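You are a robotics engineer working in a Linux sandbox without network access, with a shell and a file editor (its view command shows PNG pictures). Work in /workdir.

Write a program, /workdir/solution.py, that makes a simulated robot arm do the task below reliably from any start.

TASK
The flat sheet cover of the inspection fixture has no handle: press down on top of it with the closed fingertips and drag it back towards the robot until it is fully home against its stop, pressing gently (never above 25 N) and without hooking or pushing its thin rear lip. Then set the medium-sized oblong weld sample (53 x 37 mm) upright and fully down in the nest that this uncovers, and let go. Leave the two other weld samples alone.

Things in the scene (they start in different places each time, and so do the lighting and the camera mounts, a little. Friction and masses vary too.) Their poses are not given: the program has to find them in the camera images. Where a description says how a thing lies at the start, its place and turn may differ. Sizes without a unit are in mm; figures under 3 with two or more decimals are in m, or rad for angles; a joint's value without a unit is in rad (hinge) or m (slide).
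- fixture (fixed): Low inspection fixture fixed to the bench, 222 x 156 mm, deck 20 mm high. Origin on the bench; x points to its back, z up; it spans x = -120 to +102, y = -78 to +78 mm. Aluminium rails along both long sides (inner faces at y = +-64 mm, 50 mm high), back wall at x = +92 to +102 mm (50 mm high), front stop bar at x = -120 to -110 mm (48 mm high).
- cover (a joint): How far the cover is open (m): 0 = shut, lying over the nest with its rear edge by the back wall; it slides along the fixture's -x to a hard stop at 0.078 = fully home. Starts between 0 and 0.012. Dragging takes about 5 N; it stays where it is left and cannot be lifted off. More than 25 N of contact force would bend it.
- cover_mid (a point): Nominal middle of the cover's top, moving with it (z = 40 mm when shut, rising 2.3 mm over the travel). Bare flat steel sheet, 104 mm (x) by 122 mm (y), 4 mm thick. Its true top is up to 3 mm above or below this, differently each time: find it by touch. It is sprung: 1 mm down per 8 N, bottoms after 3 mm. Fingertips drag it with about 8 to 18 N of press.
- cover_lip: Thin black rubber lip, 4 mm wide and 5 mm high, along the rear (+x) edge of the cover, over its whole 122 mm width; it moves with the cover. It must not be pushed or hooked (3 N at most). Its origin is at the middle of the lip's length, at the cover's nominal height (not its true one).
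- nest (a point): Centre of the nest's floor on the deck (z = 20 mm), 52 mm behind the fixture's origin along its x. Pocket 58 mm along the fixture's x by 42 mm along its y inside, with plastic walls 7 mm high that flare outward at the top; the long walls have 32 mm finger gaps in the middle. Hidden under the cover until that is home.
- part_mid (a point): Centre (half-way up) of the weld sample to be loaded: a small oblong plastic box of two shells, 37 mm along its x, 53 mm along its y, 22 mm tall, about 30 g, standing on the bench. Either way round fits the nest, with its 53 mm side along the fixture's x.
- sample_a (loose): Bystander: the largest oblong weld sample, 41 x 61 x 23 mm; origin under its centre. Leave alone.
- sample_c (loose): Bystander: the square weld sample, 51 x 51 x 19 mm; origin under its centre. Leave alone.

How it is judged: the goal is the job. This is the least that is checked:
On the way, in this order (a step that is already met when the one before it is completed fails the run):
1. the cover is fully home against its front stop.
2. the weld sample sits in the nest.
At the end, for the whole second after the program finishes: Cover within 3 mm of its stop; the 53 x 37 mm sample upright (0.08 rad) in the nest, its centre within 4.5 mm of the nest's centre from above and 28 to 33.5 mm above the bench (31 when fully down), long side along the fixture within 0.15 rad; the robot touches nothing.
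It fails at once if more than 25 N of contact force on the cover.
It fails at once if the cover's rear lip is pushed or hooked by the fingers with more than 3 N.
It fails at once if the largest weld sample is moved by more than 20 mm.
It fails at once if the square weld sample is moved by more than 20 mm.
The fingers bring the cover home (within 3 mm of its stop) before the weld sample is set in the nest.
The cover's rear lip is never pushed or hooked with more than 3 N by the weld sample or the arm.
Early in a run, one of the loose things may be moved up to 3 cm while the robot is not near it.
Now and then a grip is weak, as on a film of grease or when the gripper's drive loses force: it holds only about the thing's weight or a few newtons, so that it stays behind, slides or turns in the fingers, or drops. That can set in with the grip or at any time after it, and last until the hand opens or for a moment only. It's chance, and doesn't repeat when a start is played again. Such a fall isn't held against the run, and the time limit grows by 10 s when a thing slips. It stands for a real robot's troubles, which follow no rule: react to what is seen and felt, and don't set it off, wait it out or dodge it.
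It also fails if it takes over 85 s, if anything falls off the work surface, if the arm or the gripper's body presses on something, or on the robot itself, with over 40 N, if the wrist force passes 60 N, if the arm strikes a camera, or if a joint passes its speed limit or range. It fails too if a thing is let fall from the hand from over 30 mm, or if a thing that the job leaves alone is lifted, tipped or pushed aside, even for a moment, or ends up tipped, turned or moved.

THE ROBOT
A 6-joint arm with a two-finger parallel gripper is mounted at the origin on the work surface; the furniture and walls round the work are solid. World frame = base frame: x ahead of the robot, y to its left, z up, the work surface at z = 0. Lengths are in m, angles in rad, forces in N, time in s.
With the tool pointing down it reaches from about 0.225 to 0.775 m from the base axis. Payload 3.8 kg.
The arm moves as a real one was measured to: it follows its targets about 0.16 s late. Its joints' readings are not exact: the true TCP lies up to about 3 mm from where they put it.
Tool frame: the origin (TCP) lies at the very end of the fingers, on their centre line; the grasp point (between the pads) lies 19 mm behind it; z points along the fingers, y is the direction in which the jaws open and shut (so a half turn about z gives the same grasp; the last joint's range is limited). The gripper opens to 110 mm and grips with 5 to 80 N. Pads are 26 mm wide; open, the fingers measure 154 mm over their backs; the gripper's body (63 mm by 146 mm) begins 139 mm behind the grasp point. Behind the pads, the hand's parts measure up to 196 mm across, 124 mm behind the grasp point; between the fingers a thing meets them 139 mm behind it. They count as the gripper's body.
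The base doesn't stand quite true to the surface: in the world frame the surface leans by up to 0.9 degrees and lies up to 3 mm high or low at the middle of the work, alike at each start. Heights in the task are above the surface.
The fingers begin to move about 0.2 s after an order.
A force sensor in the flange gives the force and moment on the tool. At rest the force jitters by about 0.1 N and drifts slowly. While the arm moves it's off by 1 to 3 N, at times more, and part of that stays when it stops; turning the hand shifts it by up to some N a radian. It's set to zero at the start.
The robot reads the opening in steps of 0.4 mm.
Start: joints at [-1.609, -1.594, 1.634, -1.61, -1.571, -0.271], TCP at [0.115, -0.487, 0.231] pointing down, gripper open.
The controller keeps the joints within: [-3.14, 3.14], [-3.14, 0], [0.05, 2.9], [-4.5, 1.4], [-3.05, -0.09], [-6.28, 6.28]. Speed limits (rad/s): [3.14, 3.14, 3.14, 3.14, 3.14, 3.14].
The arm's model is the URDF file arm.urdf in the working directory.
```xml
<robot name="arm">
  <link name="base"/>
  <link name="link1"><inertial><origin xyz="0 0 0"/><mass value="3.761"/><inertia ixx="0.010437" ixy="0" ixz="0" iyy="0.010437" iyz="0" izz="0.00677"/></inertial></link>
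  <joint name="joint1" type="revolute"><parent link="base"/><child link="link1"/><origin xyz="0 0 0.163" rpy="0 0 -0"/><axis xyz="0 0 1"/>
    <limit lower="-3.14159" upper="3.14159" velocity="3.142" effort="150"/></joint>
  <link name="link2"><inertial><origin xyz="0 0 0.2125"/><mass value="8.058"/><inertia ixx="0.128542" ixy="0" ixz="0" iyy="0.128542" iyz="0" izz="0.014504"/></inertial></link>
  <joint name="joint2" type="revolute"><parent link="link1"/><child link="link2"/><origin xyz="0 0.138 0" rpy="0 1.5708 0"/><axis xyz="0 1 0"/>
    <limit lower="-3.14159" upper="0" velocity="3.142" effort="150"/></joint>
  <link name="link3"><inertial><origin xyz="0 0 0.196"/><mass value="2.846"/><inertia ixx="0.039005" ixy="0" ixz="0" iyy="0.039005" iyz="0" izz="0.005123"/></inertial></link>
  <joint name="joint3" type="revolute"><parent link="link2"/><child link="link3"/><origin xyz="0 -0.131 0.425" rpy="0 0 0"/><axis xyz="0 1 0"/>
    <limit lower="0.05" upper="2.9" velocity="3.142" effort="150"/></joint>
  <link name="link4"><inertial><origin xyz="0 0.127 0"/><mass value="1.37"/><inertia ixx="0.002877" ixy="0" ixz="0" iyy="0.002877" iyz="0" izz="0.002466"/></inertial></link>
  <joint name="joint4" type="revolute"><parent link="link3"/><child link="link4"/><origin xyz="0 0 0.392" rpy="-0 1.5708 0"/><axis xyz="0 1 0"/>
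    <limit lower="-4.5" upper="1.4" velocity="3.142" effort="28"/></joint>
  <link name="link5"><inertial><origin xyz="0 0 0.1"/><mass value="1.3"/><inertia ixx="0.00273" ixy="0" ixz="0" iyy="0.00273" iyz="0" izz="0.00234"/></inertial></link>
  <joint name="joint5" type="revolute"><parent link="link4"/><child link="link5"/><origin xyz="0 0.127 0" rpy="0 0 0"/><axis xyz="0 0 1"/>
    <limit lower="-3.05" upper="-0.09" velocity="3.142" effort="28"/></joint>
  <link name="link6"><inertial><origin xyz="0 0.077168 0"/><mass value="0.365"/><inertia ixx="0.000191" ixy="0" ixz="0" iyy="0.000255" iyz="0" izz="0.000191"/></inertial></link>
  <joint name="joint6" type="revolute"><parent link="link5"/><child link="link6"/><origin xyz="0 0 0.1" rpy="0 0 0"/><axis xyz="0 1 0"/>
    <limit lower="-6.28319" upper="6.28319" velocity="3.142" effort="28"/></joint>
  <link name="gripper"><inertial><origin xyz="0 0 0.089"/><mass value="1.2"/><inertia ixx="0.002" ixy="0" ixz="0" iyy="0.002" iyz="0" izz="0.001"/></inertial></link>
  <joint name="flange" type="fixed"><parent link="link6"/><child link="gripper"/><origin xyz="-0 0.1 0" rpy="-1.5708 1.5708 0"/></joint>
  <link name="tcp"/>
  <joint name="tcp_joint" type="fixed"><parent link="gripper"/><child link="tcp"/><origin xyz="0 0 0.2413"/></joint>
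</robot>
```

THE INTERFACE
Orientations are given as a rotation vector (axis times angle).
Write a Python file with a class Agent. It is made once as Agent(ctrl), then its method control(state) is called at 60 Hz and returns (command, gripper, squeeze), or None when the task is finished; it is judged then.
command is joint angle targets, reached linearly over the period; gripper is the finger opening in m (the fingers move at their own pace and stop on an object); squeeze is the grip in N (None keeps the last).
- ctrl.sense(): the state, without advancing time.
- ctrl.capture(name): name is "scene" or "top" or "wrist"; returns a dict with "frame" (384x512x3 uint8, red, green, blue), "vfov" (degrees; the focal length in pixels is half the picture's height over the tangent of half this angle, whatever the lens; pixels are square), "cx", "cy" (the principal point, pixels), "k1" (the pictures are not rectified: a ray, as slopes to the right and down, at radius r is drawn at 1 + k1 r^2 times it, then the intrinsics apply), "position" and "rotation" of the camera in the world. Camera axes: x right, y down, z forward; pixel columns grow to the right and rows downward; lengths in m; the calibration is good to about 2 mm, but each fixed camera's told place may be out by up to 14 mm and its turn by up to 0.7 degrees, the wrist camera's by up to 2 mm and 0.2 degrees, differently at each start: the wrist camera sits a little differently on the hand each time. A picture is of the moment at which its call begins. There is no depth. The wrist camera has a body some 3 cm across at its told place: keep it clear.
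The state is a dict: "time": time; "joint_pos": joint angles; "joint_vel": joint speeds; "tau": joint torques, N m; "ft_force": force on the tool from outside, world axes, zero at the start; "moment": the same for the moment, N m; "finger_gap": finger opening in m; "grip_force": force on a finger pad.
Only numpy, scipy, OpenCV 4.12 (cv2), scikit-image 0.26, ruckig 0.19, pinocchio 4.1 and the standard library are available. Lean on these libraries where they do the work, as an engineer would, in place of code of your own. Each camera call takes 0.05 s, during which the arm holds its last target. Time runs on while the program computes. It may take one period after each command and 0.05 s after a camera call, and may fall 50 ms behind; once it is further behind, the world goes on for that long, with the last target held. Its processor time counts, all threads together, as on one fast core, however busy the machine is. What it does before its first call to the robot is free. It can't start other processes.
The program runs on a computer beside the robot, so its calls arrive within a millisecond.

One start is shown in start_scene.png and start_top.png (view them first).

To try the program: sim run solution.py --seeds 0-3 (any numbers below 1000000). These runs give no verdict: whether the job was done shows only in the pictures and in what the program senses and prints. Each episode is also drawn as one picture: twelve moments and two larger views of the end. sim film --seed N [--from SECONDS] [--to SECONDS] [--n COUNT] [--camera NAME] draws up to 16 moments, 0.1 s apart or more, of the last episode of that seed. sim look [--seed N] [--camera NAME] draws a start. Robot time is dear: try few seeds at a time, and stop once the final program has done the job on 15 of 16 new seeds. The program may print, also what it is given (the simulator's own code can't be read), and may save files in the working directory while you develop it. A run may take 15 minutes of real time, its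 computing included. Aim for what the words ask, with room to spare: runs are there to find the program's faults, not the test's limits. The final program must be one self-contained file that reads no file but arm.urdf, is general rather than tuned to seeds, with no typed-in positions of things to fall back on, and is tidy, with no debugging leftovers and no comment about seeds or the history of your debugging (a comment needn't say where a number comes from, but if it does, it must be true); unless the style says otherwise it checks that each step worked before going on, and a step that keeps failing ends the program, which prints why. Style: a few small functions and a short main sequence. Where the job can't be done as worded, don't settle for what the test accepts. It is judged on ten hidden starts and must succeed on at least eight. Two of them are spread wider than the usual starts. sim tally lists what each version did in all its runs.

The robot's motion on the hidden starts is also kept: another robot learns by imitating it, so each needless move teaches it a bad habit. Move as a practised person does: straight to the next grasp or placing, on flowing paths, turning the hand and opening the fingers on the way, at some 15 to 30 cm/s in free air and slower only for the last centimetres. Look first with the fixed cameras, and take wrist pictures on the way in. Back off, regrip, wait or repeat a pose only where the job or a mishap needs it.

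View /workdir/start_scene.png

View /workdir/start_top.png

```bash
cd /workdir; ls -la; sim --help; sim run --help; sim look --help; sim film --help; nproc; python3 --version
```

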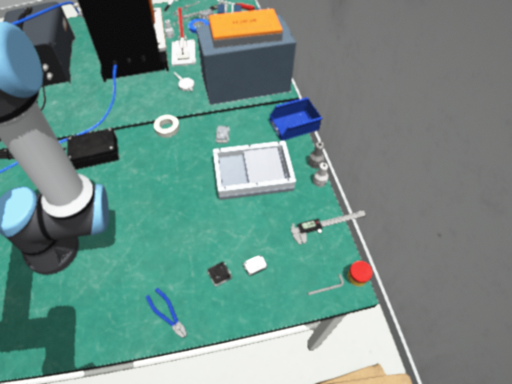

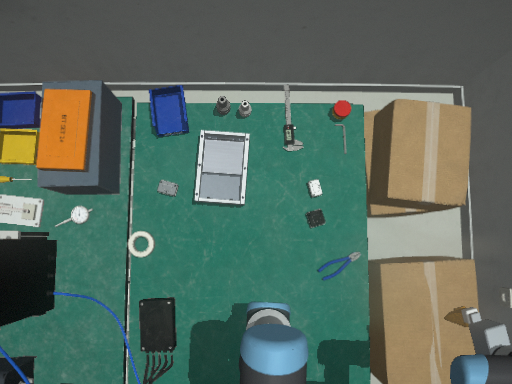

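```text
total 516
drwxr-xr-x  3 agent agent   4096 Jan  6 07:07 .
drwxr-xr-x 23 root  root    4096 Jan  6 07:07 ..
-rw-r--r--  1 agent agent   2853 Jan  1  1970 arm.urdf
drwxr-xr-x  2 agent agent   4096 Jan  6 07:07 pics
-rw-r--r--  1 agent agent 243024 Jan  1  1970 start_scene.png
-rw-r--r--  1 agent agent 263628 Jan  1  1970 start_top.png
usage: sim [-h] {run,look,film,tally} ...

positional arguments:
  {run,look,film,tally}

options:
  -h, --help            show this help message and exit
usage: sim run [-h] [--seeds SEEDS] [--film] program

positional arguments:
  program

options:
  -h, --help     show this help message and exit
  --seeds SEEDS
  --film
usage: sim look [-h] [--seed SEED] [--camera CAMERA]

options:
  -h, --help       show this help message and exit
  --seed SEED
  --camera CAMERA
usage: sim film [-h] [--seed SEED] [--from START] [--to STOP] [--n N]
                [--camera CAMERA]

options:
  -h, --help       show this help message and exit
  --seed SEED
  --from START
  --to STOP
  --n N
  --camera CAMERA
4
Python 3.13.15
```

```bash
cd /workdir; ls pics; for s in 0 1 2 3; do sim look --seed $s; done; sim look --seed 0 --camera wrist; ls pics; sim tally
```

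```text
picture: /workdir/pics/look_1.png
picture: /workdir/pics/look_2.png
picture: /workdir/pics/look_3.png
picture: /workdir/pics/look_4.png
picture: /workdir/pics/look_5.png
look_1.png
look_2.png
look_3.png
look_4.png
look_5.png
no runs yet
```

View /workdir/pics/look_1.png

View /workdir/pics/look_2.png

View /workdir/pics/look_5.png

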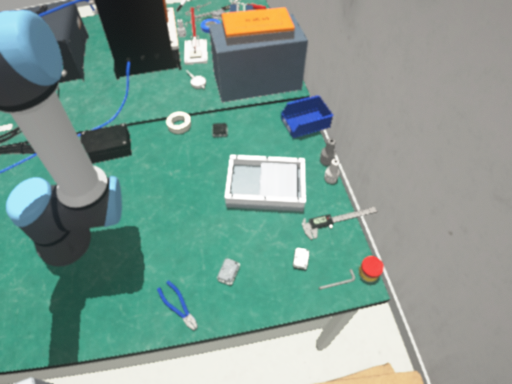

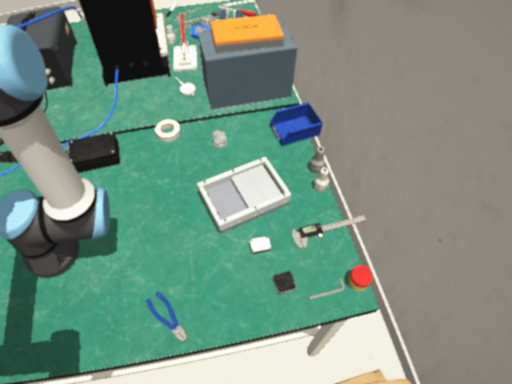

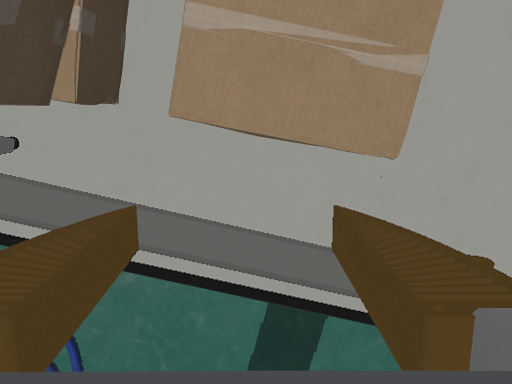

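```bash
cd /workdir; mkdir -p dev data; cat > dev/grab.py <<'E'
import pickle, time, numpy as np
class Agent:
    def __init__(s, ctrl):
        d={n:ctrl.capture(n) for n in ("top","scene","wrist")}
        d["state"]=ctrl.sense()
        pickle.dump(d,open(f"/workdir/data/g_{time.time_ns()}.pkl","wb"))
        for n in ("top","scene","wrist"): print(n,{k:np.round(v,4) for k,v in d[n].items() if k!="frame"})
        print(d["state"])
    def control(s,state): return None
E
time sim run dev/grab.py --seeds 0-11; ls data pics
```

```text
seed 0: ran (1.45 s)
  peaks (forces smoothed over 0.04 s; joint_speed as a share of its limit): {'wrist_N': 0.02, 'joint_speed': 0.0}
  printed:
    top {'vfov': np.float64(47.2071), 'cx': np.float64(249.4022), 'cy': np.float64(188.2692), 'k1': np.float64(-0.0692), 'position': array([0.3655, 0.073 , 1.3596]), 'rotation': array([-2.1458,  2.1517, -0.161 ])}
    scene {'vfov': np.float64(54.7128), 'cx': np.float64(246.0884), 'cy': np.float64(188.8481), 'k1': np.float64(-0.1154), 'position': array([ 0.4118, -0.5475,  0.9127]), 'rotation': array([-2.5184,  0.2617, -0.0642])}
    wrist {'vfov': np.float64(50.732), 'cx': np.float64(249.8909), 'cy': np.float64(188.6616), 'k1': np.float64(0.015), 'position': array([ 0.1215, -0.5527,  0.4522]), 'rotation': array([ 0.3604, -3.0806, -0.3138])}
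    {'time': 0.15, 'joint_pos': array([-1.609332, -1.594284,  1.633788, -1.610292, -1.5708  , -0.271284]), 'joint_vel': array([-0.00031305,  0.00011757, -0.00142959,  0.00060932, -0.0004718 ,
           -0.00040901]), 'tau': array([-1.87735222e-01, -2.37175012e+01, -2.45385793e+01, -2.79386723e+00,
           -2.19493663e-02,  2.29987186e-03]), 'ft_force': array([-0.01424562,  0.0791855 , -0.04376511]), 'moment': array([-0.00387304,  0.00145224,  0.00741014]), 'grip_force': 0.0, 'finger_gap': 0.110495}
seed 1: ran (1.45 s)
  peaks (forces smoothed over 0.04 s; joint_speed as a share of its limit): {'wrist_N': 0.02, 'joint_speed': 0.0}
  printed:
    top {'vfov': np.float64(47.2071), 'cx': np.float64(249.4022), 'cy': np.float64(188.2692), 'k1': np.float64(-0.0692), 'position': array([0.3555, 0.0652, 1.3487]), 'rotation': array([-2.1405,  2.1811, -0.1345])}
    scene {'vfov': np.float64(54.7128), 'cx': np.float64(246.0884), 'cy': np.float64(188.8481), 'k1': np.float64(-0.1154), 'position': array([ 0.4314, -0.5268,  0.9078]), 'rotation': array([-2.5168,  0.2617, -0.0973])}
    wrist {'vfov': np.float64(50.732), 'cx': np.float64(249.8909), 'cy': np.float64(188.6616), 'k1': np.float64(0.015), 'position': array([ 0.1215, -0.5527,  0.4522]), 'rotation': array([ 0.3604, -3.0806, -0.3138])}
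    {'time': 0.15, 'joint_pos': array([-1.60932 , -1.59432 ,  1.633788, -1.610304, -1.570812, -0.271308]), 'joint_vel': array([-0.00030218, -0.00083994, -0.00101905,  0.00102668, -0.00023439,
            0.000972  ]), 'tau': array([-1.93514066e-01, -2.37068173e+01, -2.45414325e+01, -2.78936516e+00,
           -1.67604117e-02,  1.40043268e-03]), 'ft_force': array([ 0.07304285, -0.01127857,  0.01937366]), 'moment': array([ 0.00610619, -0.00040196,  0.00019427]), 'grip_force': 0.0, 'finger_gap': 0.110495}
seed 2: ran (1.45 s)
  peaks (forces smoothed over 0.04 s; joint_speed as a share of its limit): {'wrist_N': 0.02, 'joint_speed': 0.0}
  printed:
    top {'vfov': np.float64(47.2071), 'cx': np.float64(249.4022), 'cy': np.float64(188.2692), 'k1': np.float64(-0.0692), 'position': array([0.3484, 0.054 , 1.3865]), 'rotation': array([-2.1114,  2.1775, -0.1517])}
    scene {'vfov': np.float64(54.7128), 'cx': np.float64(246.0884), 'cy': np.float64(188.8481), 'k1': np.float64(-0.1154), 'position': array([ 0.4045, -0.5414,  0.9132]), 'rotation': array([-2.5269,  0.2366, -0.0925])}
    wrist {'vfov': np.float64(50.732), 'cx': np.float64(249.8909), 'cy': np.float64(188.6616), 'k1': np.float64(0.015), 'position': array([ 0.1215, -0.5527,  0.4522]), 'rotation': array([ 0.3604, -3.0806, -0.3138])}
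    {'time': 0.15, 'joint_pos': array([-1.609308, -1.594308,  1.633776, -1.610316, -1.5708  , -0.271296]), 'joint_vel': array([-6.89688132e-04,  5.50132673e-05, -6.71350197e-04,  1.31500003e-03,
           -1.36959610e-04,  2.78804532e-04]), 'tau': array([-1.89611517e-01, -2.37163363e+01, -2.45406836e+01, -2.79014896e+00,
           -2.11943354e-02, -1.68374469e-03]), 'ft_force': array([-0.05947534,  0.0038951 ,  0.03731143]), 'moment': array([ 0.00075606,  0.00138502, -0.00015369]), 'grip_force': 0.0, 'finger_gap': 0.110495}
seed 3: ran (1.45 s)
  peaks (forces smoothed over 0.04 s; joint_speed as a share of its limit): {'wrist_N': 0.02, 'joint_speed': 0.0}
  printed:
    top {'vfov': np.float64(47.2071), 'cx': np.float64(249.4022), 'cy': np.float64(188.2692), 'k1': np.float64(-0.0692), 'position': array([0.3628, 0.0541, 1.3798]), 'rotation': array([-2.1445,  2.1702, -0.143 ])}
    scene {'vfov': np.float64(54.7128), 'cx': np.float64(246.0884), 'cy': np.float64(188.8481), 'k1': np.float64(-0.1154), 'position': array([ 0.4166, -0.5279,  0.9181]), 'rotation': array([-2.5267,  0.1849, -0.0977])}
    wrist {'vfov': np.float64(50.732), 'cx': np.float64(249.8909), 'cy': np.float64(188.6616), 'k1': np.float64(0.015), 'position': array([ 0.1215, -0.5527,  0.4522]), 'rotation': array([ 0.3604, -3.0806, -0.3138])}
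    {'time': 0.15, 'joint_pos': array([-1.609284, -1.594308,  1.633812, -1.610304, -1.570812, -0.271308]), 'joint_vel': array([-0.00013369,  0.00015913, -0.000595  ,  0.00092049,  0.00042345,
            0.0006568 ]), 'tau': array([-1.91400579e-01, -2.37167526e+01, -2.45419787e+01, -2.79111630e+00,
           -2.61295795e-02, -3.56650063e-03]), 'ft_force': array([ 0.02157668, -0.04264978, -0.07614013]), 'moment': array([-0.00241192,  0.00515503,  0.00532861]), 'grip_force': 0.0, 'finger_gap': 0.110495}
seed 4: ran (1.45 s)
  peaks (forces smoothed over 0.04 s; joint_speed as a share of its limit): {'wrist_N': 0.02, 'joint_speed': 0.0}
  printed:
    top {'vfov': np.float64(47.2071), 'cx': np.float64(249.4022), 'cy': np.float64(188.2692), 'k1': np.float64(-0.0692), 'position': array([0.3594, 0.0623, 1.3418]), 'rotation': array([-2.1087,  2.1894, -0.1678])}
    scene {'vfov': np.float64(54.7128), 'cx': np.float64(246.0884), 'cy': np.float64(188.8481), 'k1': np.float64(-0.1154), 'position': array([ 0.4221, -0.5194,  0.9365]), 'rotation': array([-2.5547,  0.2448, -0.0841])}
    wrist {'vfov': np.float64(50.732), 'cx': np.float64(249.8909), 'cy': np.float64(188.6616), 'k1': np.float64(0.015), 'position': array([ 0.1215, -0.5527,  0.4522]), 'rotation': array([ 0.3604, -3.0806, -0.3138])}
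    {'time': 0.15, 'joint_pos': array([-1.609284, -1.59432 ,  1.633824, -1.61028 , -1.570812, -0.271296]), 'joint_vel': array([-9.90265089e-04, -1.63633922e-04, -9.67247300e-04,  9.18747610e-04,
           -2.22399549e-04, -7.76187687e-05]), 'tau': array([-1.93950818e-01, -2.37186646e+01, -2.45449813e+01, -2.78710071e+00,
           -1.85606955e-02, -2.77894848e-03]), 'ft_force': array([ 0.09379203, -0.02759284,  0.12926804]), 'moment': array([ 0.00685241, -0.00294374,  0.00364107]), 'grip_force': 0.0, 'finger_gap': 0.110495}
seed 5: ran (1.45 s)
  peaks (forces smoothed over 0.04 s; joint_speed as a share of its limit): {'wrist_N': 0.02, 'joint_speed': 0.0}
  printed:
    top {'vfov': np.float64(47.2071), 'cx': np.float64(249.4022), 'cy': np.float64(188.2692), 'k1': np.float64(-0.0692), 'position': array([0.336 , 0.0611, 1.374 ]), 'rotation': array([-2.1175,  2.1706, -0.1725])}
    scene {'vfov': np.float64(54.7128), 'cx': np.float64(246.0884), 'cy': np.float64(188.8481), 'k1': np.float64(-0.1154), 'position': array([ 0.4225, -0.5148,  0.9106]), 'rotation': array([-2.5133,  0.2955, -0.0937])}
    wrist {'vfov': np.float64(50.732), 'cx': np.float64(249.8909), 'cy': np.float64(188.6616), 'k1': np.float64(0.015), 'position': array([ 0.1215, -0.5527,  0.4522]), 'rotation': array([ 0.3604, -3.0806, -0.3138])}
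    {'time': 0.15, 'joint_pos': array([-1.609296, -1.594272,  1.633788, -1.610316, -1.570812, -0.27132 ]), 'joint_vel': array([-3.55945414e-04,  4.98097721e-04, -7.24760252e-04,  1.07784074e-03,
           -2.81624444e-05, -7.61059083e-04]), 'tau': array([-1.89693993e-01, -2.37154044e+01, -2.45454916e+01, -2.79099640e+00,
           -1.90569041e-02,  1.43058491e-03]), 'ft_force': array([-0.12198279, -0.14896778,  0.09052019]), 'moment': array([-0.00223324, -0.00126612, -0.00083124]), 'grip_force': 0.0, 'finger_gap': 0.110495}
seed 6: ran (1.45 s)
  peaks (forces smoothed over 0.04 s; joint_speed as a share of its limit): {'wrist_N': 0.02, 'joint_speed': 0.0}
  printed:
    top {'vfov': np.float64(47.2071), 'cx': np.float64(249.4022), 'cy': np.float64(188.2692), 'k1': np.float64(-0.0692), 'position': array([0.3402, 0.0444, 1.3807]), 'rotation': array([-2.1796,  2.1209, -0.1562])}
    scene {'vfov': np.float64(54.7128), 'cx': np.float64(246.0884), 'cy': np.float64(188.8481), 'k1': np.float64(-0.1154), 'position': array([ 0.4311, -0.5128,  0.9369]), 'rotation': array([-2.5336,  0.2569, -0.0834])}
    wrist {'vfov': np.float64(50.732), 'cx': np.float64(249.8909), 'cy': np.float64(188.6616), 'k1': np.float64(0.015), 'position': array([ 0.1215, -0.5527,  0.4522]), 'rotation': array([ 0.3604, -3.0806, -0.3138])}
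    {'time': 0.15, 'joint_pos': array([-1.609296, -1.594296,  1.633824, -1.610328, -1.5708  , -0.271332]), 'joint_vel': array([-0.00039631, -0.00067818, -0.00056281,  0.00131146, -0.00136723,
           -0.00046292]), 'tau': array([-1.92761348e-01, -2.37184792e+01, -2.45392070e+01, -2.79259336e+00,
           -1.65402450e-02,  2.45322413e-03]), 'ft_force': array([ 0.0896654 ,  0.01351751, -0.09801952]), 'moment': array([ 0.00566118, -0.00016868,  0.00071714]), 'grip_force': 0.0, 'finger_gap': 0.110495}
seed 7: ran (1.45 s)
  peaks (forces smoothed over 0.04 s; joint_speed as a share of its limit): {'wrist_N': 0.02, 'joint_speed': 0.0}
  printed:
    top {'vfov': np.float64(47.2071), 'cx': np.float64(249.4022), 'cy': np.float64(188.2692), 'k1': np.float64(-0.0692), 'position': array([0.3548, 0.0699, 1.3475]), 'rotation': array([-2.1538,  2.1766, -0.1785])}
    scene {'vfov': np.float64(54.7128), 'cx': np.float64(246.0884), 'cy': np.float64(188.8481), 'k1': np.float64(-0.1154), 'position': array([ 0.3958, -0.5343,  0.9044]), 'rotation': array([-2.5017,  0.3249, -0.1004])}
    wrist {'vfov': np.float64(50.732), 'cx': np.float64(249.8909), 'cy': np.float64(188.6616), 'k1': np.float64(0.015), 'position': array([ 0.1215, -0.5527,  0.4522]), 'rotation': array([ 0.3604, -3.0806, -0.3138])}
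    {'time': 0.15, 'joint_pos': array([-1.609296, -1.594308,  1.633788, -1.610316, -1.5708  , -0.27126 ]), 'joint_vel': array([-0.00111316, -0.0003332 , -0.00070573,  0.00113979, -0.00048251,
           -0.00011134]), 'tau': array([-1.89117687e-01, -2.37125587e+01, -2.45356666e+01, -2.79282427e+00,
           -2.39140610e-02, -6.81028585e-03]), 'ft_force': array([-0.05809666, -0.03792625, -0.14951581]), 'moment': array([-0.00121942,  0.00462461, -0.00115357]), 'grip_force': 0.0, 'finger_gap': 0.110495}
seed 8: ran (1.45 s)
  peaks (forces smoothed over 0.04 s; joint_speed as a share of its limit): {'wrist_N': 0.02, 'joint_speed': 0.0}
  printed:
    top {'vfov': np.float64(47.2071), 'cx': np.float64(249.4022), 'cy': np.float64(188.2692), 'k1': np.float64(-0.0692), 'position': array([0.3347, 0.0638, 1.3736]), 'rotation': array([-2.1136,  2.1789, -0.1889])}
    scene {'vfov': np.float64(54.7128), 'cx': np.float64(246.0884), 'cy': np.float64(188.8481), 'k1': np.float64(-0.1154), 'position': array([ 0.4013, -0.5232,  0.9273]), 'rotation': array([-2.5284,  0.3017, -0.1351])}
    wrist {'vfov': np.float64(50.732), 'cx': np.float64(249.8909), 'cy': np.float64(188.6616), 'k1': np.float64(0.015), 'position': array([ 0.1215, -0.5527,  0.4522]), 'rotation': array([ 0.3604, -3.0806, -0.3138])}
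    {'time': 0.15, 'joint_pos': array([-1.60932 , -1.594284,  1.633776, -1.610292, -1.570812, -0.271272]), 'joint_vel': array([-0.00096342, -0.00074503, -0.0003816 ,  0.00097599, -0.00028525,
            0.00015608]), 'tau': array([-1.93988524e-01, -2.37161959e+01, -2.45467905e+01, -2.79400182e+00,
           -1.58601210e-02, -3.79867275e-03]), 'ft_force': array([-0.11448568, -0.10830084, -0.12250766]), 'moment': array([-0.00017478, -0.00198605, -0.00125256]), 'grip_force': 0.0, 'finger_gap': 0.110495}
seed 9: ran (1.45 s)
  peaks (forces smoothed over 0.04 s; joint_speed as a share of its limit): {'wrist_N': 0.02, 'joint_speed': 0.0}
  printed:
    top {'vfov': np.float64(47.2071), 'cx': np.float64(249.4022), 'cy': np.float64(188.2692), 'k1': np.float64(-0.0692), 'position': array([0.3387, 0.0608, 1.3763]), 'rotation': array([-2.1418,  2.1279, -0.1613])}
    scene {'vfov': np.float64(54.7128), 'cx': np.float64(246.0884), 'cy': np.float64(188.8481), 'k1': np.float64(-0.1154), 'position': array([ 0.4034, -0.511 ,  0.9092]), 'rotation': array([-2.5385,  0.237 , -0.0878])}
    wrist {'vfov': np.float64(50.732), 'cx': np.float64(249.8909), 'cy': np.float64(188.6616), 'k1': np.float64(0.015), 'position': array([ 0.1215, -0.5527,  0.4522]), 'rotation': array([ 0.3604, -3.0806, -0.3138])}
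    {'time': 0.15, 'joint_pos': array([-1.609296, -1.594332,  1.633824, -1.61028 , -1.570788, -0.271308]), 'joint_vel': array([-4.55196354e-04, -9.20381315e-05, -3.97394158e-05,  1.92888933e-03,
           -5.48870362e-04,  3.88565022e-04]), 'tau': array([-1.89037917e-01, -2.37096567e+01, -2.45360283e+01, -2.79313131e+00,
           -1.90058909e-02, -3.85121072e-03]), 'ft_force': array([-0.04300962,  0.02173019, -0.0966669 ]), 'moment': array([-0.00040552,  0.00277921,  0.00091944]), 'grip_force': 0.0, 'finger_gap': 0.110495}
seed 10: ran (1.45 s)
  peaks (forces smoothed over 0.04 s; joint_speed as a share of its limit): {'wrist_N': 0.02, 'joint_speed': 0.0}
  printed:
    top {'vfov': np.float64(47.2071), 'cx': np.float64(249.4022), 'cy': np.float64(188.2692), 'k1': np.float64(-0.0692), 'position': array([0.3492, 0.0526, 1.3807]), 'rotation': array([-2.1211,  2.1873, -0.1604])}
    scene {'vfov': np.float64(54.7128), 'cx': np.float64(246.0884), 'cy': np.float64(188.8481), 'k1': np.float64(-0.1154), 'position': array([ 0.3985, -0.5191,  0.9092]), 'rotation': array([-2.5207,  0.2726, -0.1276])}
    wrist {'vfov': np.float64(50.732), 'cx': np.float64(249.8909), 'cy': np.float64(188.6616), 'k1': np.float64(0.015), 'position': array([ 0.1215, -0.5527,  0.4522]), 'rotation': array([ 0.3604, -3.0806, -0.3138])}
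    {'time': 0.15, 'joint_pos': array([-1.609308, -1.59432 ,  1.6338  , -1.610316, -1.570776, -0.271308]), 'joint_vel': array([-0.00065451, -0.0005158 , -0.00089886,  0.00099939, -0.00056476,
            0.00067232]), 'tau': array([-1.87901026e-01, -2.37159848e+01, -2.45384871e+01, -2.79118268e+00,
           -1.98059364e-02,  6.51490764e-04]), 'ft_force': array([-0.07248107,  0.17562881,  0.01370392]), 'moment': array([-0.00498291, -0.00427278,  0.00235262]), 'grip_force': 0.0, 'finger_gap': 0.110495}
seed 11: ran (1.45 s)
  peaks (forces smoothed over 0.04 s; joint_speed as a share of its limit): {'wrist_N': 0.02, 'joint_speed': 0.0}
  printed:
    top {'vfov': np.float64(47.2071), 'cx': np.float64(249.4022), 'cy': np.float64(188.2692), 'k1': np.float64(-0.0692), 'position': array([0.3328, 0.0594, 1.3497]), 'rotation': array([-2.1522,  2.1264, -0.176 ])}
    scene {'vfov': np.float64(54.7128), 'cx': np.float64(246.0884), 'cy': np.float64(188.8481), 'k1': np.float64(-0.1154), 'position': array([ 0.3975, -0.5216,  0.9272]), 'rotation': array([-2.5353,  0.2295, -0.096 ])}
    wrist {'vfov': np.float64(50.732), 'cx': np.float64(249.8909), 'cy': np.float64(188.6616), 'k1': np.float64(0.015), 'position': array([ 0.1215, -0.5527,  0.4522]), 'rotation': array([ 0.3604, -3.0806, -0.3138])}
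    {'time': 0.15, 'joint_pos': array([-1.609308, -1.594296,  1.633788, -1.610328, -1.570776, -0.271308]), 'joint_vel': array([-8.02353442e-05,  5.60460526e-05, -8.39183760e-04,  9.66606418e-04,
           -6.05022363e-04,  2.10185809e-04]), 'tau': array([-1.86039747e-01, -2.37104580e+01, -2.45433714e+01, -2.79492839e+00,
           -1.96380949e-02,  1.30323060e-03]), 'ft_force': array([-0.0269189 ,  0.00223231, -0.111271  ]), 'moment': array([ 0.00193049,  0.00016172, -0.00200517]), 'grip_force': 0.0, 'finger_gap': 0.110495}
12 run
data:
g_1799219284762951034.pkl
g_1799219284909175101.pkl
g_1799219285030494826.pkl
g_1799219285087631238.pkl
g_1799219290413320505.pkl
g_1799219292025449102.pkl
g_1799219292248247562.pkl
g_1799219292459793124.pkl
g_1799219297645273104.pkl
g_1799219298531970723.pkl
g_1799219299227856557.pkl
g_1799219299404129413.pkl

pics:
look_1.png
look_2.png
look_3.png
look_4.png
look_5.png

real	0m19.463s
user	0m0.032s
sys	0m0.016s
```

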